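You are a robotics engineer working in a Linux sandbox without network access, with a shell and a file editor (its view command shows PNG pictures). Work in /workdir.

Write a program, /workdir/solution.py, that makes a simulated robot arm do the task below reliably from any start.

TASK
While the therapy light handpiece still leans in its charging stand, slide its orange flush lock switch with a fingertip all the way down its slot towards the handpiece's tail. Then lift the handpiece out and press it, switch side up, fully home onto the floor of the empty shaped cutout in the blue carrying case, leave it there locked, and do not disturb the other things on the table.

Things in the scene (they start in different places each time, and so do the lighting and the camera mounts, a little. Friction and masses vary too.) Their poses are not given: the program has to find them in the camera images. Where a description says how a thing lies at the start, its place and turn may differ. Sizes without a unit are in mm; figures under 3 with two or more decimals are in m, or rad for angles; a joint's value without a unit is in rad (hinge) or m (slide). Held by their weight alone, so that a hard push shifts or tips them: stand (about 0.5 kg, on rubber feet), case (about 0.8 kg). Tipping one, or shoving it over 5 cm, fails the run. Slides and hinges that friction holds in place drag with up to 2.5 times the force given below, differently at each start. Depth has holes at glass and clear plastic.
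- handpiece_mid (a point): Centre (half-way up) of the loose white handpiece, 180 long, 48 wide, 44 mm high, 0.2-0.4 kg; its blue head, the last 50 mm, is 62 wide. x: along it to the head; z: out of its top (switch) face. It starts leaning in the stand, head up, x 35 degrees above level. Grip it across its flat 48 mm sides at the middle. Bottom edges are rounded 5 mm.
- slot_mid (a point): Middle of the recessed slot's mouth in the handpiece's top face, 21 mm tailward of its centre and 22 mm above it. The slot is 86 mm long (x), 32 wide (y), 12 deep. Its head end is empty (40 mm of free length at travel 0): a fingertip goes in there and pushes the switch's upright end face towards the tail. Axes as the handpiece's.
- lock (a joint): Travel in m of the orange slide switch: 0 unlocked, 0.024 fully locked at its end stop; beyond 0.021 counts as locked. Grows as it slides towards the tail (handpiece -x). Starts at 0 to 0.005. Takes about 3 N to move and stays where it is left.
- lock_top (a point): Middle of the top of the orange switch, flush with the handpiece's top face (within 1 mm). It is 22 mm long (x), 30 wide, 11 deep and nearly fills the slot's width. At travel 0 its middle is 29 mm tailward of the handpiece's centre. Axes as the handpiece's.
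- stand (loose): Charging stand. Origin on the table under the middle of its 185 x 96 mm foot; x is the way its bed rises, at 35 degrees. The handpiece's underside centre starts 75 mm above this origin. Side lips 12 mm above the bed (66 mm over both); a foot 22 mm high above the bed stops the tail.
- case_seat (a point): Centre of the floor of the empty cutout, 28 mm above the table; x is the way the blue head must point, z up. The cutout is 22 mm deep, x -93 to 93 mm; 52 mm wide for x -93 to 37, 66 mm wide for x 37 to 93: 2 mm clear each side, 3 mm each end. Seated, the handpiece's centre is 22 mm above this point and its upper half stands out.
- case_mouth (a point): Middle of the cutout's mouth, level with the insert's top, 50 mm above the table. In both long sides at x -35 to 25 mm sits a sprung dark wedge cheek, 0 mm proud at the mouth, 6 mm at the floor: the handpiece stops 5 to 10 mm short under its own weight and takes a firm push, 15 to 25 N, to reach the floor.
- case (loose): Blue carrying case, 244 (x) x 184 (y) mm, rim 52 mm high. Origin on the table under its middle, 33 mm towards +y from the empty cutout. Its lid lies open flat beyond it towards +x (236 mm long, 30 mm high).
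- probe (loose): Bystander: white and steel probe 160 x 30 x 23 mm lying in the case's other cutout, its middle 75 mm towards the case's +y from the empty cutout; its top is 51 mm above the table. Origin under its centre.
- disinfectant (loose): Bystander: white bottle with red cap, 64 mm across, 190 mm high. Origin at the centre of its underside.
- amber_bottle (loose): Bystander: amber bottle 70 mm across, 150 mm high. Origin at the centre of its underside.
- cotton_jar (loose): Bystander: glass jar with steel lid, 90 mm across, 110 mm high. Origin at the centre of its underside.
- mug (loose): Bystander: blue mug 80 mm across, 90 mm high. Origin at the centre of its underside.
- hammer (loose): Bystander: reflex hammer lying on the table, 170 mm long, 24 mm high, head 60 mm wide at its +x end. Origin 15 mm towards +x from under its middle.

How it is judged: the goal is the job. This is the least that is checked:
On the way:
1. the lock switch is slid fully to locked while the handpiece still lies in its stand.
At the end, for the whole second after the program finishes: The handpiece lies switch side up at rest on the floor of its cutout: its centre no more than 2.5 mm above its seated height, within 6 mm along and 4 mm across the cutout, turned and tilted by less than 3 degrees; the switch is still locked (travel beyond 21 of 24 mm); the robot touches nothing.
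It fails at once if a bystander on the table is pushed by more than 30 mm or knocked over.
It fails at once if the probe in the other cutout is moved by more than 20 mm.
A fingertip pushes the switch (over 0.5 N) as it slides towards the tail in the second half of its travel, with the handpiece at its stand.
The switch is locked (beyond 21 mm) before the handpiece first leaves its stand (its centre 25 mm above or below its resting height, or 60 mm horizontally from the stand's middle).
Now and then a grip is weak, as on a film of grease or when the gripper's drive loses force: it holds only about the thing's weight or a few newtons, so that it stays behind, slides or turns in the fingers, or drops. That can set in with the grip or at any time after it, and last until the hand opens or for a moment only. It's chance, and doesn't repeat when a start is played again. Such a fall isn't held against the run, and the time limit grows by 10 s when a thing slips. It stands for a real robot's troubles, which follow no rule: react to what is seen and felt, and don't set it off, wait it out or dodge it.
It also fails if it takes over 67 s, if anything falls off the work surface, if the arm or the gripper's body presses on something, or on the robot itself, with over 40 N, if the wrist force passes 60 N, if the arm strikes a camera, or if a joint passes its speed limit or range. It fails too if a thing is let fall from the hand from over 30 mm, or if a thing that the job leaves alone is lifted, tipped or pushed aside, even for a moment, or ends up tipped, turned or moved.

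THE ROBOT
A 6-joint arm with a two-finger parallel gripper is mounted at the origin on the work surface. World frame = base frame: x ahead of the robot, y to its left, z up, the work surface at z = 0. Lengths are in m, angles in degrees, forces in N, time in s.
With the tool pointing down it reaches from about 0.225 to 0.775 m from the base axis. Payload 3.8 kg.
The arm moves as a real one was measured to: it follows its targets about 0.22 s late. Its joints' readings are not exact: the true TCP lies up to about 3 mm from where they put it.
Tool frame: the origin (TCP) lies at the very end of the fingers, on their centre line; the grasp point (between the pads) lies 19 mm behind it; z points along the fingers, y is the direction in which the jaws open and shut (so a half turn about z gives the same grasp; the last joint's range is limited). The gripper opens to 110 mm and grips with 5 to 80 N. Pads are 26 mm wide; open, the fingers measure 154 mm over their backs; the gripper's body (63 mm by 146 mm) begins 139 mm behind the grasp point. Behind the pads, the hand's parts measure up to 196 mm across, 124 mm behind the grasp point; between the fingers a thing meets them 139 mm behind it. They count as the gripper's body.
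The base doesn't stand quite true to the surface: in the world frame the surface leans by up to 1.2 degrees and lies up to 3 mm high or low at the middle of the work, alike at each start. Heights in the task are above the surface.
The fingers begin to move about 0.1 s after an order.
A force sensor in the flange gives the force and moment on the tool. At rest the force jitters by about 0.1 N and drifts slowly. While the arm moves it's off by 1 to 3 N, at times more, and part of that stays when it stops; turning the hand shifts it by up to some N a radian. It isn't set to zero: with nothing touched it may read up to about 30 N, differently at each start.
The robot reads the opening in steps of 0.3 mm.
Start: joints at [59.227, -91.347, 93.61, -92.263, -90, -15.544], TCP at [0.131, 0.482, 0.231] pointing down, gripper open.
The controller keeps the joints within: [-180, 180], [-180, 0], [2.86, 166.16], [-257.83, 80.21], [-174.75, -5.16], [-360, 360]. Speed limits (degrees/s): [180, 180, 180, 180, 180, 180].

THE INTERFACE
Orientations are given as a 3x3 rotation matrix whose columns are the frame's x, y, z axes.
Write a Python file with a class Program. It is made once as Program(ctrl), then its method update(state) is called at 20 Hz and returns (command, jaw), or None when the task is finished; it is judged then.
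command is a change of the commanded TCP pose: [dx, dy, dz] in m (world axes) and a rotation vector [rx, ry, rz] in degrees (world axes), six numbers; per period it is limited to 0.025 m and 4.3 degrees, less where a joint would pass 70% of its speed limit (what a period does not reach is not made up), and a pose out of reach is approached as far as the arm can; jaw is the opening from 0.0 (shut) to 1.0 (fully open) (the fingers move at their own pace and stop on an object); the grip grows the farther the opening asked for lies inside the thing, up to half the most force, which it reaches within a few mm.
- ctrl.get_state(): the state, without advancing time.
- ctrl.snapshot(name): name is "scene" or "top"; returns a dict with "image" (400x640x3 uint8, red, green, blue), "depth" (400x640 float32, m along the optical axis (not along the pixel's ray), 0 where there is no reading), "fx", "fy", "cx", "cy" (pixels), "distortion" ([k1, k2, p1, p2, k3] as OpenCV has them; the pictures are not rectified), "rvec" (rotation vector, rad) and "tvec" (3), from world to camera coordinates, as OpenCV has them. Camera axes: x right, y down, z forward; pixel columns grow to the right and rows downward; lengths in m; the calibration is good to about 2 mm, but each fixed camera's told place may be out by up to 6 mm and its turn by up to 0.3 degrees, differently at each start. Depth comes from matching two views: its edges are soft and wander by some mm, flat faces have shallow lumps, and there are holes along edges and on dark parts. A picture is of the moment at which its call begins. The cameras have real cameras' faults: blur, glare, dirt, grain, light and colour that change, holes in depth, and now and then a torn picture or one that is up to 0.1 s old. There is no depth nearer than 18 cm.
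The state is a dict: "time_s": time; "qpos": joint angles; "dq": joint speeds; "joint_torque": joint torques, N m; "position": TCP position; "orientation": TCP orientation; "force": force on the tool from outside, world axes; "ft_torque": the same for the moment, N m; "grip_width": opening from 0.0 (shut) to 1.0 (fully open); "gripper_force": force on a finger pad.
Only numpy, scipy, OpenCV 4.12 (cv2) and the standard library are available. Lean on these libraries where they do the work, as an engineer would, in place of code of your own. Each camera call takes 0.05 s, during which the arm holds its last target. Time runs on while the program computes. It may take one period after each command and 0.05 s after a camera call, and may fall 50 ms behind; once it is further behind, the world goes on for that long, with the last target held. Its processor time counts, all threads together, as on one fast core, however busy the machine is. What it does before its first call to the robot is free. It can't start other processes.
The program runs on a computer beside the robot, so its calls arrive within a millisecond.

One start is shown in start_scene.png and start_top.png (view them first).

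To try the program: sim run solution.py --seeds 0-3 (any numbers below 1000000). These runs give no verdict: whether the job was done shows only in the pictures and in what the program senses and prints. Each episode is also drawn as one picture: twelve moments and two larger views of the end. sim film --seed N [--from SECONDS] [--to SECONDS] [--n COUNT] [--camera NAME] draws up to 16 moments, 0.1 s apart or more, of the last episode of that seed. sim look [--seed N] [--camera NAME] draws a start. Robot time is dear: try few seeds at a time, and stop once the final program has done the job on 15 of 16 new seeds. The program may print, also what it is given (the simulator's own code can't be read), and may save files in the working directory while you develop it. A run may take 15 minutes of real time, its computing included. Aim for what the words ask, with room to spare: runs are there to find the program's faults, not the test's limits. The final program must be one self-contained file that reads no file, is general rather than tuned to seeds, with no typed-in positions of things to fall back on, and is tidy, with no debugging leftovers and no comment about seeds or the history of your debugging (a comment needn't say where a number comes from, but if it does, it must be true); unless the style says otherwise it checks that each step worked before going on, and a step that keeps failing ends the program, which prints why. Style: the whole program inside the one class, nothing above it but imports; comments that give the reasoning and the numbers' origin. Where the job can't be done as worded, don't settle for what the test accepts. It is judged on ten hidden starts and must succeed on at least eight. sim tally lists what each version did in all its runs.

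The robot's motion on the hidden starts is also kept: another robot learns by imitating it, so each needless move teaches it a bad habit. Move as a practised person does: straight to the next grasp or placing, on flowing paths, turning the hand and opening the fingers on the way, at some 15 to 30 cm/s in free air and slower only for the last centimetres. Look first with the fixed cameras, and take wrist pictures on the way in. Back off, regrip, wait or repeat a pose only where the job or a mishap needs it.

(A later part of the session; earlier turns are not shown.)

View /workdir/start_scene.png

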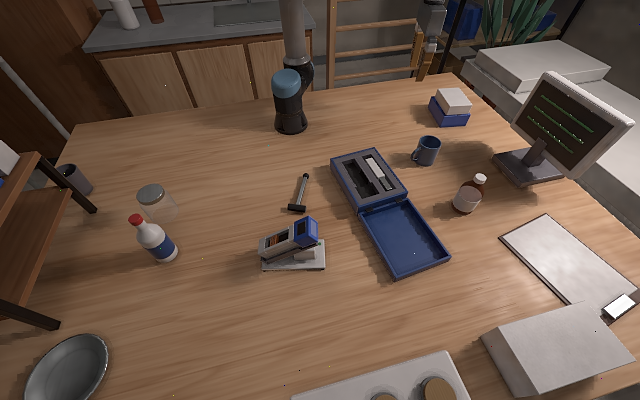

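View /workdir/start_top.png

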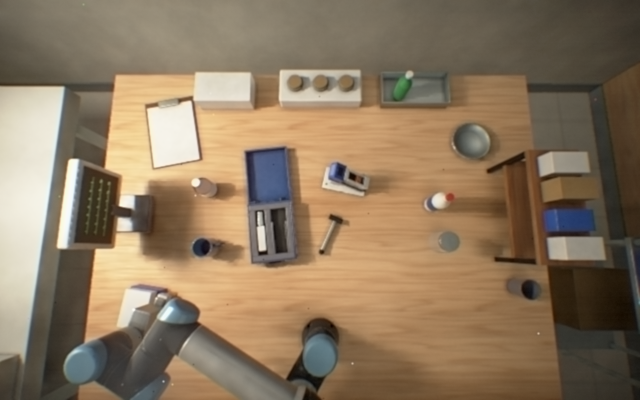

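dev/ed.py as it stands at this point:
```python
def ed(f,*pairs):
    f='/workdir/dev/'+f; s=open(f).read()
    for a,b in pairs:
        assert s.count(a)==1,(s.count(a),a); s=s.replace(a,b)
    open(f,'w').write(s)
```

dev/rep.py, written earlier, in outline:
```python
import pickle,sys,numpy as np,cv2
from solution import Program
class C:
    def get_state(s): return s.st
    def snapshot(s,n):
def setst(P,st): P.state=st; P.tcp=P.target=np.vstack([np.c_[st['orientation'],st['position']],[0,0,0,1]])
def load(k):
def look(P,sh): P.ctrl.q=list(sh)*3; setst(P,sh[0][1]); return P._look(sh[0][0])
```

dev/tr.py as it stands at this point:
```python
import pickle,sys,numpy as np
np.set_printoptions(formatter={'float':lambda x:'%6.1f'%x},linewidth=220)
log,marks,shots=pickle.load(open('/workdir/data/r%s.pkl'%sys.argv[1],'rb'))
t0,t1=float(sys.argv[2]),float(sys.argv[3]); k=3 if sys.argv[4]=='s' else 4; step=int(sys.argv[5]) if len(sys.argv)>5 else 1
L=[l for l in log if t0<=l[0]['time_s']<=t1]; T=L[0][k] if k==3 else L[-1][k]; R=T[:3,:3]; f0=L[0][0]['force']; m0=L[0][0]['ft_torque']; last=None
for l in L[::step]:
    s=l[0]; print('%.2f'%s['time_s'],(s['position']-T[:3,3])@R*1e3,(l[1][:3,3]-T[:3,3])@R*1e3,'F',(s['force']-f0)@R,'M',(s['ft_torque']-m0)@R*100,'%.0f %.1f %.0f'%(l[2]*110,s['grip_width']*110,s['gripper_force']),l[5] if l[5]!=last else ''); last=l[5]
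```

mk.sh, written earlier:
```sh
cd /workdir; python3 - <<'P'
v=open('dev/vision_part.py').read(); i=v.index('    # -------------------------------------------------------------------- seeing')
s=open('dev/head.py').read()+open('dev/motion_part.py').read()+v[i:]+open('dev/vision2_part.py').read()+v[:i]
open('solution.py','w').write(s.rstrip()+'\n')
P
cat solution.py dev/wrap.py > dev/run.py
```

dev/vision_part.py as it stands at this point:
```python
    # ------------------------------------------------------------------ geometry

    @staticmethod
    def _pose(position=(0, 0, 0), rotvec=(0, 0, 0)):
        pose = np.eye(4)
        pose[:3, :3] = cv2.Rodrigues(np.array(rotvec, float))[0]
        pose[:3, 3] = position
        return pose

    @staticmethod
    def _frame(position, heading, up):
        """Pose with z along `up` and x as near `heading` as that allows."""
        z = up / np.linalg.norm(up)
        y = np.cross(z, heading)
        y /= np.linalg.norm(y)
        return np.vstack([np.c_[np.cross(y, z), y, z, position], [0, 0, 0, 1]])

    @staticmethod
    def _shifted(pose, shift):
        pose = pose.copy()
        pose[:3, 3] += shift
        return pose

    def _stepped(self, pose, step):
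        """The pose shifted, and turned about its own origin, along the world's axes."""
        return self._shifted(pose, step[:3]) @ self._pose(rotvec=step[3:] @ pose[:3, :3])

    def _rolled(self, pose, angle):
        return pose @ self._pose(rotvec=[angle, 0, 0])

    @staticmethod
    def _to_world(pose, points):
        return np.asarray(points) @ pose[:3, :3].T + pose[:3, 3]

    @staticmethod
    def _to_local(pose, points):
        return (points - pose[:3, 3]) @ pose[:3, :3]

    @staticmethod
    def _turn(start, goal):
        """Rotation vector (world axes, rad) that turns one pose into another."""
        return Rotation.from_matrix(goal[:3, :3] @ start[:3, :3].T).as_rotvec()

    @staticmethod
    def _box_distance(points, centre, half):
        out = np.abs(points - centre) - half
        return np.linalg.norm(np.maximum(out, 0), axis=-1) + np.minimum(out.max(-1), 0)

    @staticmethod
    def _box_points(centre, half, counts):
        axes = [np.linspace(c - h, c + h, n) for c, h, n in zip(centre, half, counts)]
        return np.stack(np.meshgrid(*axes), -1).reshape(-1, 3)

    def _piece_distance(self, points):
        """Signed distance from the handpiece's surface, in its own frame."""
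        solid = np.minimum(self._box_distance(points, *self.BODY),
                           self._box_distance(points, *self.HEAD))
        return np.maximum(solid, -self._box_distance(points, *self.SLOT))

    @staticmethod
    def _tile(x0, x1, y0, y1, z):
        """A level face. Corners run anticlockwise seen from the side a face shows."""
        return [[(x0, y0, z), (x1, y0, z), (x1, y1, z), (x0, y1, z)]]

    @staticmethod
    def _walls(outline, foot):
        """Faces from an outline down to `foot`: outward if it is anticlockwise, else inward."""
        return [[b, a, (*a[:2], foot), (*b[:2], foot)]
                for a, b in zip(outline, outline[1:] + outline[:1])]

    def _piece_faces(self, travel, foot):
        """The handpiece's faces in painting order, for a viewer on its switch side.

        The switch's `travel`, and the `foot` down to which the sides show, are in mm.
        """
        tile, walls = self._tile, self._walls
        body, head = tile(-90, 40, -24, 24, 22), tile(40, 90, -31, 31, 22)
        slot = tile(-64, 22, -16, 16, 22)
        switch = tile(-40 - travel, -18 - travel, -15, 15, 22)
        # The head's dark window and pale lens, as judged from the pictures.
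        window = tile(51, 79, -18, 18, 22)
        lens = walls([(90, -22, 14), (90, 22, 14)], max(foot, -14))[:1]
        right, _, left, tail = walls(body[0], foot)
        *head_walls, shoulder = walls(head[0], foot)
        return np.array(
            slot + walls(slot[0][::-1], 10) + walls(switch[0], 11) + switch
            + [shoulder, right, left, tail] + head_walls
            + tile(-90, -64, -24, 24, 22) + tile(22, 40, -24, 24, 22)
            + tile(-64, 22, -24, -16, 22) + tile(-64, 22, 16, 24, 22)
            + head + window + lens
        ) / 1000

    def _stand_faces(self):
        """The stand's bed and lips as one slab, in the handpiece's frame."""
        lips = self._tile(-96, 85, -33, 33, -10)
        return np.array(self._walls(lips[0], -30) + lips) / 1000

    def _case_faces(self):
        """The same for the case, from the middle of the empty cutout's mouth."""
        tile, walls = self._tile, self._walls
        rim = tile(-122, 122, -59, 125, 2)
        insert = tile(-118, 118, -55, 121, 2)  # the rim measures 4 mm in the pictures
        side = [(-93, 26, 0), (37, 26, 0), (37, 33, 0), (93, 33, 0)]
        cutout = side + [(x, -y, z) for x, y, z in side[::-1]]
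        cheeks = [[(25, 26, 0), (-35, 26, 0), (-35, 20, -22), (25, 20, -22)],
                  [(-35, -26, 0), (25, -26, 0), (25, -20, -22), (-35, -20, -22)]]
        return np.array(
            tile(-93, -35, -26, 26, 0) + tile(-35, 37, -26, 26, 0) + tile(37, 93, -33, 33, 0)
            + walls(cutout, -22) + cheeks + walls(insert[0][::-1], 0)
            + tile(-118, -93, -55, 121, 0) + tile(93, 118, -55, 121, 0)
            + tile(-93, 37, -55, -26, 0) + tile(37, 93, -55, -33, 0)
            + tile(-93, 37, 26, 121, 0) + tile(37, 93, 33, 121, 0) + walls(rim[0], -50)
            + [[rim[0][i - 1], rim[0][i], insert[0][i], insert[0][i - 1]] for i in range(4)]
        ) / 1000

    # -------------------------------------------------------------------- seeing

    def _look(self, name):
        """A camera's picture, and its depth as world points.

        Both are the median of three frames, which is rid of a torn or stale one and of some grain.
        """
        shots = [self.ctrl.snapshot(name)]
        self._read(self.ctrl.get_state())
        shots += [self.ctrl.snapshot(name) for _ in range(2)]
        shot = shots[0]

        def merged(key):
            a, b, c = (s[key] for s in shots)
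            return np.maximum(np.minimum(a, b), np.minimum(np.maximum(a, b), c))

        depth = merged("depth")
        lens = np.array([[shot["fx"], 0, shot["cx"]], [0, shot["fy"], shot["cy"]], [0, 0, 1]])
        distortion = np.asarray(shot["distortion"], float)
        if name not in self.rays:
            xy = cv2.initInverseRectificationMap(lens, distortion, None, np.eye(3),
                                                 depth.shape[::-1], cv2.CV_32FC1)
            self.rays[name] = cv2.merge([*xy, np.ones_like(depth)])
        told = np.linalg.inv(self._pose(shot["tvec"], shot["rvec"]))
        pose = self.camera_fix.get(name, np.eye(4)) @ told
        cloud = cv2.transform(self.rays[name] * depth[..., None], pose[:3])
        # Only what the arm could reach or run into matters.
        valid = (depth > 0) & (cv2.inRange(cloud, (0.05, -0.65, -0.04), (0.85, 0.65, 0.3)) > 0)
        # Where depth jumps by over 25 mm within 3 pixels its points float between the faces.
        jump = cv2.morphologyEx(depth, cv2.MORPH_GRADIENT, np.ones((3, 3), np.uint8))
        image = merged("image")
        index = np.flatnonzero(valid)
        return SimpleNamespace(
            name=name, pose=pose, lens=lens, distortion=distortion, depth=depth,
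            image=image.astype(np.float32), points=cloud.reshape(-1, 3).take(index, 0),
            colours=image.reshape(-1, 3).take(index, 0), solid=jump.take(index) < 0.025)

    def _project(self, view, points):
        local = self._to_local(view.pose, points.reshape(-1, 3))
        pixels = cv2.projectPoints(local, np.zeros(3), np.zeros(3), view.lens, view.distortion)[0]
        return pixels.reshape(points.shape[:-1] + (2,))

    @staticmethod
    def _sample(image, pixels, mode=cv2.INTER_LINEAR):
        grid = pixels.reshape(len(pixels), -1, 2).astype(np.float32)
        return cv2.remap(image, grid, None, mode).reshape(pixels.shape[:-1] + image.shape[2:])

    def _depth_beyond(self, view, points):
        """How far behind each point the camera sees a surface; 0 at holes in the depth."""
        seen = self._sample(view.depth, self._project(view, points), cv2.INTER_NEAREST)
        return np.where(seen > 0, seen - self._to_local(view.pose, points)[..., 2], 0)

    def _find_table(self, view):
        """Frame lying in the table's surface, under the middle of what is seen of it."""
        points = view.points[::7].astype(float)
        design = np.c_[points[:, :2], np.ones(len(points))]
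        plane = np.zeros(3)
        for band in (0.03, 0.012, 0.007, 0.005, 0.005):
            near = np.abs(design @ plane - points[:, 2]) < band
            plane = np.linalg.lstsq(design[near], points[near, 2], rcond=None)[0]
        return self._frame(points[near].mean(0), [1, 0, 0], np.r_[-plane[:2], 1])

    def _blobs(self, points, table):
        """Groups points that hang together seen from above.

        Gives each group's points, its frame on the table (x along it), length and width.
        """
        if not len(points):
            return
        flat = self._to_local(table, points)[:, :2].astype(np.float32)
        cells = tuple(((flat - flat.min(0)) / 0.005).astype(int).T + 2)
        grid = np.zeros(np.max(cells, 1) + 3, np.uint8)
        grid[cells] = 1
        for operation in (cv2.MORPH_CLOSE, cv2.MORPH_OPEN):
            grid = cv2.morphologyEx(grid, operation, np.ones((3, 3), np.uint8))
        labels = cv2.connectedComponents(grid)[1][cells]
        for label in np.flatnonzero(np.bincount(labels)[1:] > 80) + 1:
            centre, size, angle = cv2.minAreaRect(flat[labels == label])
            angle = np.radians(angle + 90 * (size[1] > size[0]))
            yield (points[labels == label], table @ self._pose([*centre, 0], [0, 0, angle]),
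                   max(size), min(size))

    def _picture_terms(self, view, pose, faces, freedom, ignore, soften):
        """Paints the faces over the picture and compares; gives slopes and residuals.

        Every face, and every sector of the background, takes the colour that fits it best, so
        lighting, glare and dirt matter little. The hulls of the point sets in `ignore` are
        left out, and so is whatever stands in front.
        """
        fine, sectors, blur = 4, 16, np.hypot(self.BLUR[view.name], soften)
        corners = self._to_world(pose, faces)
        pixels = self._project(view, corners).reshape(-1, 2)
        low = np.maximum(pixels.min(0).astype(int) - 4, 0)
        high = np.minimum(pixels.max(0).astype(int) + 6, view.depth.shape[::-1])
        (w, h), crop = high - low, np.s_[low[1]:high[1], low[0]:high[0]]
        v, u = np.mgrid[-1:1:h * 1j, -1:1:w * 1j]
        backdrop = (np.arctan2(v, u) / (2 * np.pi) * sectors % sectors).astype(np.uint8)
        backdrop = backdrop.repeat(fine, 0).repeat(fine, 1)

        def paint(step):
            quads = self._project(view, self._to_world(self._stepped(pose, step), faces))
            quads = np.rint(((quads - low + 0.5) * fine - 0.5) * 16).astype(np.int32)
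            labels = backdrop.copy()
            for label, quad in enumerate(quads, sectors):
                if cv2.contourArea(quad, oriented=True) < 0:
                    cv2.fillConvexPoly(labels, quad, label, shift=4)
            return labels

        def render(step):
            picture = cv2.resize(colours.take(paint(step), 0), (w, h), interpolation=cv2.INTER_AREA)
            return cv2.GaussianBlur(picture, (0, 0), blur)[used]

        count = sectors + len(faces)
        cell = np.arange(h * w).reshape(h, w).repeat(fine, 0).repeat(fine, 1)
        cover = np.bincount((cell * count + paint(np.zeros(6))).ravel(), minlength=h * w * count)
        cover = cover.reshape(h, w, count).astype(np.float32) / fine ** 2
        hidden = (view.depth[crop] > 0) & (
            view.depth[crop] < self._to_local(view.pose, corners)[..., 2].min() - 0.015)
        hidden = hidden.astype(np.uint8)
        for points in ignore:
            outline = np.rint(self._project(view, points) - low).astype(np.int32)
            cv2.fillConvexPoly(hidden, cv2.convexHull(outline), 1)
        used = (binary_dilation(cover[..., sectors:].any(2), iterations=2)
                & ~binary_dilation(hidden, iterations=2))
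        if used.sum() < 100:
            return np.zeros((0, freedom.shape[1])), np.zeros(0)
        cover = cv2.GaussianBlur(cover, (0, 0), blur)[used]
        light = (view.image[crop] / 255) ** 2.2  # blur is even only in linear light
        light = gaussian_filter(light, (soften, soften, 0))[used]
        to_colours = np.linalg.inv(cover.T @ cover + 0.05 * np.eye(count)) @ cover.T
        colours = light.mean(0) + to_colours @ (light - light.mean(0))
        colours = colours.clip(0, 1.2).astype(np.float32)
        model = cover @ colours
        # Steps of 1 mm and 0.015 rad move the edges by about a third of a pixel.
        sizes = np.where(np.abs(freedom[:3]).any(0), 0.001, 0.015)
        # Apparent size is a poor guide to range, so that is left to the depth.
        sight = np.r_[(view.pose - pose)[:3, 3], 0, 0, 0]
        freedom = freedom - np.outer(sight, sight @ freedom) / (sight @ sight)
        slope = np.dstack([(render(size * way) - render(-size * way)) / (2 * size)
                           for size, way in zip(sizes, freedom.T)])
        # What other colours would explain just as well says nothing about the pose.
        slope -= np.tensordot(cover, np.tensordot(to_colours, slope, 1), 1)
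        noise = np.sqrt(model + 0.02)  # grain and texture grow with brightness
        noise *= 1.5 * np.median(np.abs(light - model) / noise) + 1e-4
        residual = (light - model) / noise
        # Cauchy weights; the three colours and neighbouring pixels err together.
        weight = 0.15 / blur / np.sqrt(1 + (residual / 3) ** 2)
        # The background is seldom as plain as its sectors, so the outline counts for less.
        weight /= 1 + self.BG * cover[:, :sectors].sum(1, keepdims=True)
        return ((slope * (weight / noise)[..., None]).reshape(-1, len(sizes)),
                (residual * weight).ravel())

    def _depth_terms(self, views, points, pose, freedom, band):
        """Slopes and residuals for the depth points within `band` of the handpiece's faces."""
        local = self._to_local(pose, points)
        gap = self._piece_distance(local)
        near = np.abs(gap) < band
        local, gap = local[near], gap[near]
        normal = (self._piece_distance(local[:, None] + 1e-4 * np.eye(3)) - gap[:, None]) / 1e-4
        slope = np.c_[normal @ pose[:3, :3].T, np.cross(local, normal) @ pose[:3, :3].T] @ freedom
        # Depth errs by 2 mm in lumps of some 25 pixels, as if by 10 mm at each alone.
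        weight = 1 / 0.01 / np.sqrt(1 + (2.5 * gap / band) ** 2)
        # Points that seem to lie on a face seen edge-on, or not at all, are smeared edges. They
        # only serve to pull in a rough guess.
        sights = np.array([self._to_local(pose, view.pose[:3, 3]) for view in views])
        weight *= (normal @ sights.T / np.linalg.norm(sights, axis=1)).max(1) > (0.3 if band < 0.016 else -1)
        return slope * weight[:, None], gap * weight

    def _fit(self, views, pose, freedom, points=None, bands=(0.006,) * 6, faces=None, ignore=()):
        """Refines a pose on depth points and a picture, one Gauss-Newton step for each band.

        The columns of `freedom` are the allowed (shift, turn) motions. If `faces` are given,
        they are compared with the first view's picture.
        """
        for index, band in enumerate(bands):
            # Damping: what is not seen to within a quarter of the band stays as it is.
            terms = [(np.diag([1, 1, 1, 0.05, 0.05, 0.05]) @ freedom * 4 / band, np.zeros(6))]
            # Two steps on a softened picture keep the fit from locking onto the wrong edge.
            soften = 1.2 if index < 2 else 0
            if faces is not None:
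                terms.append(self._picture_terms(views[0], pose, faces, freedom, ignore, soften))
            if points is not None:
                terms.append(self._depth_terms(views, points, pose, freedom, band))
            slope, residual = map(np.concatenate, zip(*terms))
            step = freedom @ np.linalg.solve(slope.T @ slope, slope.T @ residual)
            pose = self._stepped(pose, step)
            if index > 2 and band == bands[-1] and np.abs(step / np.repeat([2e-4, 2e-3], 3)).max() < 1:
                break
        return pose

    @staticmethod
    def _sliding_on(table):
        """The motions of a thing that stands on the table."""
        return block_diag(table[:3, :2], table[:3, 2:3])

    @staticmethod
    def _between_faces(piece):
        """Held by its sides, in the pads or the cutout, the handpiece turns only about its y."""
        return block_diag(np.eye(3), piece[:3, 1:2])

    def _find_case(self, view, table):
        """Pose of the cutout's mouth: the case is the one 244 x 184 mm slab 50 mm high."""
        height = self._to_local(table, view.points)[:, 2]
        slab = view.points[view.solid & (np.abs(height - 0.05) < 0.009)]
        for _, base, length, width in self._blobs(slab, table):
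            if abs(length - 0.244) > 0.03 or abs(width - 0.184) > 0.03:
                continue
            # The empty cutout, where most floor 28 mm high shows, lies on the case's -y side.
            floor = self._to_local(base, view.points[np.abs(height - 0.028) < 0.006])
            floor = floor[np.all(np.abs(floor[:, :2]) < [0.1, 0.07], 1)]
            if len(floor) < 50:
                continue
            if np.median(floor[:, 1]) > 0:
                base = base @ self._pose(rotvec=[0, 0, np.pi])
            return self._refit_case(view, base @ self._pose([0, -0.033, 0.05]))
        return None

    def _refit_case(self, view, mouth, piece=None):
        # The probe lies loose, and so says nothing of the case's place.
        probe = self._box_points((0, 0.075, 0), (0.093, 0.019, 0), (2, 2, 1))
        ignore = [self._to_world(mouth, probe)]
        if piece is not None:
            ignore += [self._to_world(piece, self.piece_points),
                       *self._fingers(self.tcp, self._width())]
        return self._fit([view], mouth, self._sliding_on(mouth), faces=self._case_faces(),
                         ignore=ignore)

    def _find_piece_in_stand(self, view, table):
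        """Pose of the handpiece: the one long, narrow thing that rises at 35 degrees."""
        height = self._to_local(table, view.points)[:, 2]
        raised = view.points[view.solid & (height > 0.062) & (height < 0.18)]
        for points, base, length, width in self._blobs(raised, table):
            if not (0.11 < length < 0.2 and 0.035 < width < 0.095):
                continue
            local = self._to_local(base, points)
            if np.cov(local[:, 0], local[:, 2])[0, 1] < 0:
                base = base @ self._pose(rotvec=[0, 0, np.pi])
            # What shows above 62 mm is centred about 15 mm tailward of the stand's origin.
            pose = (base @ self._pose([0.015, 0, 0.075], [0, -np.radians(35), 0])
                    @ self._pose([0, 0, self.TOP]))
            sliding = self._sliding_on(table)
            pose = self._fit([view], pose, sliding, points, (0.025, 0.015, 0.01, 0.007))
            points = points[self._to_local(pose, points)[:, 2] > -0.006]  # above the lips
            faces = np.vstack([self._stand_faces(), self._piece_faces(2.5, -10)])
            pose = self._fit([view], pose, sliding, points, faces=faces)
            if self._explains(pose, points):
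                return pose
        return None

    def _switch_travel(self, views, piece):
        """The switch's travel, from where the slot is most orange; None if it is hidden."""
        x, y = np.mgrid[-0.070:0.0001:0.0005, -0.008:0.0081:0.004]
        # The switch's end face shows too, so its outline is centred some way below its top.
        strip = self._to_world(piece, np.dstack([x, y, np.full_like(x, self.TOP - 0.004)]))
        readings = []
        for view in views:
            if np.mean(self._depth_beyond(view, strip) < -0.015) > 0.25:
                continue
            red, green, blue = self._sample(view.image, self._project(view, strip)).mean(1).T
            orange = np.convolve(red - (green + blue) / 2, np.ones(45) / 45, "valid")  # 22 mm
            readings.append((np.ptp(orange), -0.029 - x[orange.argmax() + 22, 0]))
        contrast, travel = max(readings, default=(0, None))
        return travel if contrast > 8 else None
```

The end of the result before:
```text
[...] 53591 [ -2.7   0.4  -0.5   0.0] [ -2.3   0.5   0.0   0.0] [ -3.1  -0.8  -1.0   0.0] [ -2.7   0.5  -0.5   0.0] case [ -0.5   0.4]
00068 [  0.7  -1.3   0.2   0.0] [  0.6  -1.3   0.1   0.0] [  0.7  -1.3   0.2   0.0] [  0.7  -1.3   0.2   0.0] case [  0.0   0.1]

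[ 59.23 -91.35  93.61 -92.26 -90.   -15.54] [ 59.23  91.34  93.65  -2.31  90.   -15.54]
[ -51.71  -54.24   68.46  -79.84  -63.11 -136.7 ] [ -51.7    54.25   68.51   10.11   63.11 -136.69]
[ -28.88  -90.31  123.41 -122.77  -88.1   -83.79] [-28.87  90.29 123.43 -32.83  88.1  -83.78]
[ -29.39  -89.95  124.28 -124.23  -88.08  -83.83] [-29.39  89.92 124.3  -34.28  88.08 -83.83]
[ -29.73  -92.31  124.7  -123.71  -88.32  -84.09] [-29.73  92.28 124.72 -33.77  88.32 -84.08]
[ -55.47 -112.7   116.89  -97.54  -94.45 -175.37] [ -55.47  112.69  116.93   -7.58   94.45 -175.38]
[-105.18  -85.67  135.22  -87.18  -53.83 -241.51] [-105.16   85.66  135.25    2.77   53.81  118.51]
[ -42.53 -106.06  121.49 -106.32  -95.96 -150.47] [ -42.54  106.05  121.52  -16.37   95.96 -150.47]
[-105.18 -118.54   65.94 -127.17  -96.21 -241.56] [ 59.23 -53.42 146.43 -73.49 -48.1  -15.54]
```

```bash
cd /workdir/dev; python3 - <<'E'
from ed import ed
ed('vision_part.py',("        # The background is seldom as plain as its sectors, so the outline counts for less.\n        weight /= 1 + self.BG * cover[:, :sectors].sum(1, keepdims=True)\n",""))
ed('head.py',("    BG = 0\n",""))
E
sh mk.sh; cd /workdir
(cat dev/run.py dev/inj_drop.py; echo FRAC=0.07) > dev/inj.py; sim run dev/inj.py --seeds 109 | tee /tmp/o; grep -q Traceback /tmp/o || sim run dev/run.py --seeds 110,200-206
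```

```text
seed 109: ran (46.41 s, 1.16 s of it while the program computed)
  peaks (forces smoothed over 0.04 s; joint_speed as a share of its limit): {'wrist_N': 26.93, 'joint_speed': 0.53}
  printed:
    7.66 slid 23.6
    7.66 felt world [ 0.13  0.47 -1.87] local [-0.69  0.   -1.8 ] rest [ 0.6  -0.26] 79 case [0.49 0.13]
    10.46 INJECT drop
    Mishap: the handpiece slipped out of the fingers.
    11.51 located [-114.55 -204.93  -30.32] [-142.73 -101.44   -0.72] up [ 0.07 -0.05 -1.  ] None
    Mishap: the fingers did not close on the handpiece's sides.
    16.02 located [-118.26 -223.97  -33.87] [-80.61 -48.39  52.44] up [-0.03 -1.   -0.01] None
    24.81 located [-176.98 -257.83  -17.58] [165.1  -65.92   8.72] up [ 0.11 -0.02 -0.99] None
    Mishap: the fingers did not close on the handpiece's sides.
    28.92 located [-165.24 -269.44  -19.72] [-88.11  32.23 -34.45] up [ 0.05 -1.   -0.02] None
    35.69 located [-190.61 -275.95  -27.83] [163.96 -72.4   -1.96] up [-0.01  0.   -1.  ] None
    Mishap: the grip lost its force.
    44.90 located [-201.7  -322.97  -20.61] [91.1  -7.56 -3.58] up [ 0.06  1.   -0.03] None
    Stopped: the handpiece is still not seated after seven grips.
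    key 25573 end 44.70
seed 109 drawn, picture: /workdir/pics/film_34_109.png
1 run
seed 110: ran (17.06 s, 0.26 s of it while the program computed)
  peaks (forces smoothed over 0.04 s; joint_speed as a share of its limit): {'wrist_N': 31.49, 'joint_speed': 0.55}
  printed:
    7.21 slid 21.9
    7.21 felt world [-0.05  0.05  3.46] local [2.05 0.   2.79] rest [ 0.63 -0.25] 78 case [0.61 0.16]
    12.16 inhand [-4.9   3.26 -0.73] [-0. -0.  0.]
    15.66 located [ 1.52 -0.56 -0.69] [ 0.   -0.93  0.  ] up [0.04 0.01 1.  ] None
    Done: the handpiece is seated and locked.
    key 92424 end 15.61
seed 200: ran (16.14 s, 0.19 s of it while the program computed)
  peaks (forces smoothed over 0.04 s; joint_speed as a share of its limit): {'wrist_N': 33.83, 'joint_speed': 0.33}
  printed:
    6.84 slid 22.8
    6.84 felt world [ 0.61  0.97 -1.4 ] local [ 0.11 -0.   -1.81] rest [0.66 0.1 ] 59 case [ 0.58 -0.22]
    11.19 inhand [ 0.2   1.72 -1.02] [-0. -0. -0.]
    14.74 located [1.55 1.64 1.09] [0.  0.4 0. ] up [0.01 0.01 1.  ] 0.024500000000000004
    Done: the handpiece is seated and locked.
    key 34820 end 14.69
seed 201: ran (16.17 s, 0.17 s of it while the program computed)
  peaks (forces smoothed over 0.04 s; joint_speed as a share of its limit): {'wrist_N': 31.33, 'joint_speed': 0.4}
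  printed:
    6.08 slid 20.9
    6.08 felt world [ 0.75 -2.05 -0.04] local [-1.81 -0.    1.22] rest [0.59 0.21] 111 case [ 0.58 -0.33]
    11.18 inhand [ 2.86  1.54 -2.31] [-0. -0.  0.]
    14.78 located [1.24 1.93 0.67] [ 0.   -0.08 -0.  ] up [0.02 0.01 1.  ] 0.024500000000000004
    Done: the handpiece is seated and locked.
    key 66456 end 14.72
seed 202: ran (16.17 s, 0.17 s of it while the program computed)
  peaks (forces smoothed over 0.04 s; joint_speed as a share of its limit): {'wrist_N': 34.21, 'joint_speed': 0.38}
  printed:
    6.17 slid 20.9
    6.17 felt world [ 0.22 -0.73  0.35] local [-0.42 -0.    0.73] rest [0.61 0.21] 108 case [ 0.56 -0.33]
    11.22 inhand [ 2.68 -0.71  0.75] [-0.  0. -0.]
    14.77 located [ 1.19  1.53 -0.05] [ 0.   -0.01  0.  ] up [0.02 0.   1.  ] 0.026500000000000006
    Done: the handpiece is seated and locked.
    key 51369 end 14.72
seed 203: ran (15.35 s, 0.2 s of it while the program computed)
  peaks (forces smoothed over 0.04 s; joint_speed as a share of its limit): {'wrist_N': 34.04, 'joint_speed': 0.34}
  printed:
    6.15 slid 23.6
    6.15 felt world [-2.33 -4.42 -0.81] local [-4.52  0.    2.3 ] rest [0.59 0.2 ] 63 case [ 0.58 -0.1 ]
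    10.45 inhand [ 0.27  0.15 -1.06] [-0.  0.  0.]
    13.95 located [0.4  0.21 0.77] [ 0.    0.54 -0.  ] up [0.01 0.01 1.  ] 0.024000000000000004
    Done: the handpiece is seated and locked.
    key 52607 end 13.90
seed 204: ran (16.27 s, 0.22 s of it while the program computed)
  peaks (forces smoothed over 0.04 s; joint_speed as a share of its limit): {'wrist_N': 32.47, 'joint_speed': 0.28}
  printed:
    5.97 slid 21.1
    5.97 felt world [0.33 1.94 0.99] local [ 2.17  0.   -0.34] rest [0.62 0.26] 81 case [ 0.55 -0.29]
    11.07 inhand [ 3.46  0.98 -1.18] [ 0.  0. -0.]
    14.87 located [1.73 1.99 0.43] [0.  0.5 0. ] up [0.01 0.01 1.  ] 0.025500000000000005
    Done: the handpiece is seated and locked.
    key 53692 end 14.82
seed 205: ran (16.1 s, 0.2 s of it while the program computed)
  peaks (forces smoothed over 0.04 s; joint_speed as a share of its limit): {'wrist_N': 32.46, 'joint_speed': 0.4}
  printed:
    6.70 slid 21.7
    6.70 felt world [-0.58 -2.17 -3.19] local [-3.69 -0.   -1.28] rest [0.57 0.04] 75 case [ 0.52 -0.29]
    11.25 inhand [ 0.4   0.11 -1.75] [ 0. -0.  0.]
    14.70 located [ 1.25  2.06 -0.24] [0.   0.05 0.  ] up [0.02 0.01 1.  ] 0.024000000000000004
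    Done: the handpiece is seated and locked.
    key 43572 end 14.65
seed 206: ran (15.66 s, 0.21 s of it while the program computed)
  peaks (forces smoothed over 0.04 s; joint_speed as a share of its limit): {'wrist_N': 28.94, 'joint_speed': 0.38}
  printed:
    6.31 slid 22.6
    6.31 felt world [ 0.14 -1.77  1.48] local [-0.59 -0.    2.24] rest [0.67 0.18] 96 case [ 0.56 -0.15]
    10.91 inhand [ 0.66  2.09 -1.01] [-0.  0. -0.]
    14.26 located [1.27 0.14 1.11] [-0.    0.77  0.  ] up [0.01 0.01 1.  ] 0.026000000000000006
    Done: the handpiece is seated and locked.
    key 24315 end 14.21
seed 110 drawn, picture: /workdir/pics/film_42_110.png
seed 200 drawn, picture: /workdir/pics/film_42_200.png
seed 201 drawn, picture: /workdir/pics/film_42_201.png
seed 202 drawn, picture: /workdir/pics/film_42_202.png
seed 203 drawn, picture: /workdir/pics/film_42_203.png
seed 204 drawn, picture: /workdir/pics/film_42_204.png
seed 205 drawn, picture: /workdir/pics/film_42_205.png
seed 206 drawn, picture: /workdir/pics/film_42_206.png
8 run
```

```bash
cd /workdir/dev; cat > rep5.py <<'E'
from rep import *
P,log,sh=load(sys.argv[1]); print([(n,round(s['time_s'],1)) for n,s,r in sh]); ims=[]
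for a in (6,len(sh)-6):
    vs=[look(P,sh[a:a+3]),look(P,sh[a+3:a+6])]; T=P._find_loose_piece(vs); print(T)
    ims+=[crop(P,v,T,5,45) for v in vs]
cv2.imwrite('a.png',np.hstack(ims))
E
python3 rep5.py 25573; cd ..; python3 dev/tr.py 25573 14 15.3 m 2;python3 dev/tr.py 25573 18 19.5 m 3; python3 dev/tr.py 25573 27 28.2 m 2;  python3 dev/tr.py 25573 38 39.2 m 1
```

View /workdir/dev/a.png

View /workdir/pics/film_34_109.png

```text
[('scene', 0.0), ('scene', 0.1), ('scene', 0.1), ('top', 0.1), ('top', 0.2), ('top', 0.2), ('scene', 11.3), ('scene', 11.4), ('scene', 11.4), ('top', 11.4), ('top', 11.5), ('top', 11.5), ('scene', 15.8), ('scene', 44.7), ('scene', 44.8), ('scene', 44.8), ('top', 44.8), ('top', 44.9), ('top', 44.9)]
[[ 0.33  0.94 -0.02  0.37]
 [ 0.94 -0.33  0.08 -0.08]
 [ 0.07 -0.05 -1.    0.02]
 [ 0.    0.    0.    1.  ]]
[[ 0.99 -0.06 -0.12  0.29]
 [-0.12 -0.03 -0.99 -0.19]
 [ 0.06  1.   -0.03  0.02]
 [ 0.    0.    0.    1.  ]]
14.02 [-107.5 -186.9  -18.3] [-107.7 -186.5  -23.2] F [   0.0    0.0    0.0] M [   0.0    0.0    0.0] 72 72.0 0 _handle>_roll_over>_grasp>_hold
14.12 [-107.6 -186.7  -20.9] [-107.7 -186.5  -23.2] F [  -0.0    0.7    0.0] M [  -0.3   -0.2    0.3] 56 72.0 0 _handle>_roll_over>_grasp
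14.22 [-107.7 -186.6  -22.2] [-107.7 -186.5  -23.2] F [  -3.3    1.3    2.0] M [  44.1  101.3    7.3] 52 64.6 1 
14.32 [-107.6 -186.6  -22.6] [-107.7 -186.5  -23.2] F [  -3.8    1.8   11.9] M [  86.7  126.6   10.5] 48 59.1 40 
14.42 [-107.5 -186.6  -22.6] [-107.7 -186.5  -23.2] F [  -4.7    1.8   15.6] M [ 107.9  163.0    7.8] 44 59.1 40 
14.52 [-107.4 -186.7  -22.6] [-107.7 -186.5  -23.2] F [  -4.6    1.6   16.8] M [ 114.7  170.9    3.2] 30 59.1 40 _handle>_roll_over>_grasp>_hold
14.62 [-107.4 -186.7  -22.7] [-107.7 -186.5  -23.2] F [  -4.6    1.9   17.3] M [ 115.7  171.2    2.1] 30 59.1 40 
14.72 [-107.4 -186.7  -22.7] [-107.7 -186.5  -23.2] F [  -4.9    1.9   17.3] M [ 116.7  174.7    2.0] 83 59.1 40 _let_go>_hold
14.82 [-107.5 -186.6  -22.9] [-107.5 -186.6  -20.3] F [  -0.2   -0.0    0.6] M [  -1.7   -1.0   -1.2] 83 68.3 0 _let_go>_glide
14.92 [-107.7 -186.5  -22.9] [-106.9 -186.6  -11.4] F [  -0.4   -0.1    0.1] M [  -2.9   -0.5    0.1] 83 81.2 0 
15.02 [-107.6 -186.5  -20.5] [-105.9 -186.8    3.4] F [  -0.1    0.4   -0.4] M [  -0.1    1.1    0.4] 83 82.7 0 
15.12 [-107.2 -186.6  -14.0] [-104.9 -186.9   18.9] F [   0.2    0.5   -1.6] M [   0.6    2.1   -0.4] 83 83.1 0 
15.22 [-106.3 -186.8   -3.0] [-104.1 -187.0   31.0] F [  -0.5    0.0   -0.9] M [   1.0    2.6    0.1] 83 83.1 0 
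18.03 [-109.6 -205.6  -28.4] [-109.6 -205.7  -28.8] F [   0.0    0.0    0.0] M [   0.0    0.0    0.0] 44 51.7 0 _handle>_roll_over>_grasp
18.18 [-109.5 -205.7  -28.7] [-109.6 -205.7  -28.8] F [  -0.4    0.4    2.0] M [  11.5   16.7    0.3] 26 45.8 40 _handle>_roll_over>_grasp>_hold
18.33 [-109.5 -205.7  -28.7] [-109.6 -205.7  -28.8] F [  -1.2    0.8    4.4] M [  27.0   49.2   -1.3] 26 45.8 40 
18.56 [-109.5 -205.7  -28.6] [-109.5 -205.6  -22.3] F [   0.6   -0.0   -0.7] M [  -4.5  -13.8    1.4] 26 45.8 40 _handle>_roll_over>_carry
18.71 [-109.9 -205.4  -26.3] [-109.6 -205.7   -7.0] F [   0.1   -0.2   -5.8] M [   8.8  -16.1    1.4] 26 45.8 40 
18.86 [-109.8 -205.2  -16.8] [-110.5 -206.9    2.7] F [  -0.1    1.1   -5.0] M [  14.2  -16.7    2.7] 26 45.8 40 
19.01 [-110.3 -206.0   -6.0] [-112.2 -209.2    9.4] F [   1.7    0.5   -5.2] M [ -16.9  -28.2   -1.6] 26 45.8 40 
19.16 [-111.7 -207.5    2.4] [-114.7 -212.5   14.1] F [   1.1   -0.1   -4.8] M [ -53.3  -34.4   -3.5] 26 45.8 40 
19.31 [-113.9 -209.9    8.7] [-117.6 -216.5   17.4] F [   1.4    1.1   -4.6] M [ -92.2  -34.2   -5.7] 26 45.8 40 
19.46 [-116.6 -213.2   13.2] [-120.8 -220.8   19.5] F [   1.2    0.8   -3.4] M [-130.5  -28.1   -5.1] 26 45.8 40 
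27.02 [-163.2 -270.9   -7.2] [-163.0 -271.1   -9.5] F [   0.0    0.0    0.0] M [   0.0    0.0    0.0] 56 72.0 0 _handle>_roll_over>_grasp
27.12 [-163.1 -271.0   -8.5] [-163.0 -271.1   -9.5] F [   0.0    0.5   -0.1] M [  -0.2    1.1   -2.0] 52 64.6 0 
27.22 [-163.1 -271.1   -9.1] [-163.0 -271.1   -9.5] F [  -0.1    0.3   -0.6] M [  -0.5   -0.1   -0.7] 48 55.7 0 
27.32 [-162.9 -271.1   -9.3] [-163.0 -271.1   -9.5] F [   0.3    0.4   -0.3] M [   5.8  -21.1    0.5] 44 51.1 0 
27.42 [-162.9 -271.1   -9.4] [-163.0 -271.1   -9.5] F [   0.1    1.0   -0.3] M [   5.9  -17.9    0.8] 30 47.1 0 _handle>_roll_over>_grasp>_hold
27.52 [-162.9 -271.1   -9.4] [-163.0 -271.1   -9.5] F [  -0.1    1.1    1.6] M [  17.3   -9.4    1.6] 30 41.2 40 
27.62 [-162.9 -271.1   -9.4] [-163.0 -271.1   -9.5] F [  -0.1    0.8    1.4] M [  20.8   -6.5    1.7] 65 41.2 40 _let_go>_hold
27.72 [-163.0 -271.2   -9.5] [-163.0 -271.1   -6.6] F [  -0.2    0.6   -0.4] M [  -0.7    1.4   -1.4] 65 50.4 0 _let_go>_glide
27.82 [-163.1 -271.1   -9.2] [-163.0 -271.2    2.3] F [  -0.0    0.2   -0.9] M [   0.7    0.2   -2.0] 65 63.4 0 
27.92 [-163.1 -271.1   -6.8] [-162.9 -271.4   17.2] F [  -0.0    0.6   -1.4] M [   1.6   -0.8    1.0] 65 64.9 0 
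28.02 [-163.1 -271.1   -0.3] [-162.9 -271.5   32.7] F [  -0.1    0.8   -2.4] M [  -0.1   -0.6    0.2] 65 65.2 0 
28.12 [-162.8 -271.4   10.7] [-162.8 -271.6   44.9] F [  -0.1    0.5   -1.3] M [   0.1   -1.3   -0.3] 65 65.2 0 
38.00 [-177.0 -290.7  -20.5] [-177.0 -290.7  -22.1] F [   0.0    0.0    0.0] M [   0.0    0.0    0.0] 54 72.0 0 _handle>_roll_over>_grasp
38.05 [-177.0 -290.7  -21.1] [-177.0 -290.7  -22.1] F [  -0.2   -0.1    0.1] M [   0.6   -0.2   -0.4] 52 64.6 0 
38.10 [-177.0 -290.7  -21.5] [-177.0 -290.7  -22.1] F [  -0.4   -0.1    0.3] M [   1.1    0.2   -0.4] 50 59.1 0 
38.15 [-177.0 -290.7  -21.7] [-177.0 -290.7  -22.1] F [  -0.4   -0.0    0.0] M [   0.4    0.5    0.3] 48 55.7 0 
38.20 [-177.0 -290.7  -21.9] [-177.0 -290.7  -22.1] F [  -0.2   -0.4    0.3] M [  -1.2   -0.1    0.6] 46 53.2 0 
38.25 [-177.0 -290.7  -21.9] [-177.0 -290.7  -22.1] F [  -0.3   -0.0    0.1] M [   0.3   -1.9   -0.5] 44 51.1 0 
38.30 [-177.0 -290.8  -22.0] [-177.0 -290.7  -22.1] F [  -1.0   -1.2    0.4] M [ -24.5   25.9    0.2] 30 49.2 0 _handle>_roll_over>_grasp>_hold
38.35 [-177.0 -290.8  -22.0] [-177.0 -290.7  -22.1] F [  -0.7   -0.0    1.5] M [  -6.0   21.5   -0.0] 30 47.1 6 
38.40 [-177.0 -290.8  -22.0] [-177.0 -290.7  -22.1] F [  -0.8    0.1    2.0] M [   6.7   21.5    5.7] 30 45.5 40 
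38.45 [-177.0 -290.8  -22.0] [-177.0 -290.7  -22.1] F [  -1.2    0.0    2.5] M [  10.6   30.2    5.6] 30 45.5 40 
38.50 [-177.0 -290.8  -22.1] [-177.0 -290.7  -21.0] F [  -0.7   -0.1    1.4] M [  -3.5   19.1    2.7] 30 45.2 27 _handle>_roll_over>_carry
38.62 [-177.0 -290.8  -22.1] [-177.0 -290.8  -22.1] F [  -0.5   -0.2    1.5] M [  -3.1   20.6    3.9] 30 45.8 18 
38.67 [-177.0 -290.8  -22.0] [-177.0 -290.8  -22.1] F [  -0.2   -0.8   -0.3] M [ -20.3    3.3    2.9] 72 45.8 18 _handle>_roll_over>_grasp>_hold
38.72 [-177.0 -290.7  -21.9] [-177.0 -290.8  -22.1] F [  -0.3   -0.5   -1.2] M [ -15.6    3.2    3.9] 72 45.8 18 
38.77 [-177.0 -290.8  -21.9] [-177.0 -290.8  -22.1] F [  -0.4   -0.5   -0.8] M [ -17.7    0.3    2.6] 72 45.8 18 
38.82 [-177.0 -290.8  -21.9] [-177.0 -290.7  -22.1] F [   0.0    0.1    0.1] M [  -0.2   -2.0   -1.4] 72 55.1 0 _handle>_roll_over>_grasp>_guarded
38.87 [-177.0 -290.8  -22.0] [-177.0 -290.7  -22.1] F [   0.1    0.3    0.3] M [   0.3    0.1   -0.3] 72 65.8 0 _handle>_roll_over>_grasp>_hold
38.92 [-177.0 -290.8  -22.0] [-177.0 -290.7  -22.1] F [  -0.1    0.3    0.3] M [  -0.9   -0.3   -0.9] 72 69.8 0 
38.97 [-177.0 -290.8  -22.0] [-177.0 -290.7  -22.1] F [  -0.2    0.2    0.3] M [   0.1   -0.7   -0.8] 58 71.4 0 _handle>_roll_over>_grasp
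39.02 [-177.0 -290.7  -22.1] [-177.0 -290.7  -22.1] F [  -0.1   -0.1    0.3] M [   1.3   -1.0   -0.6] 56 71.7 0 
39.07 [-177.0 -290.7  -22.1] [-177.0 -290.7  -22.1] F [  -0.2    0.1    0.4] M [  -0.3   -0.2   -0.4] 54 72.0 0 
39.12 [-177.0 -290.7  -22.1] [-177.0 -290.7  -22.1] F [  -0.5   -0.0    0.3] M [   0.0   -0.5   -0.2] 52 64.6 0 
39.17 [-177.0 -290.7  -22.1] [-177.0 -290.7  -22.1] F [  -0.1    0.3    0.1] M [   0.9   -1.2   -0.8] 50 59.1 0
```

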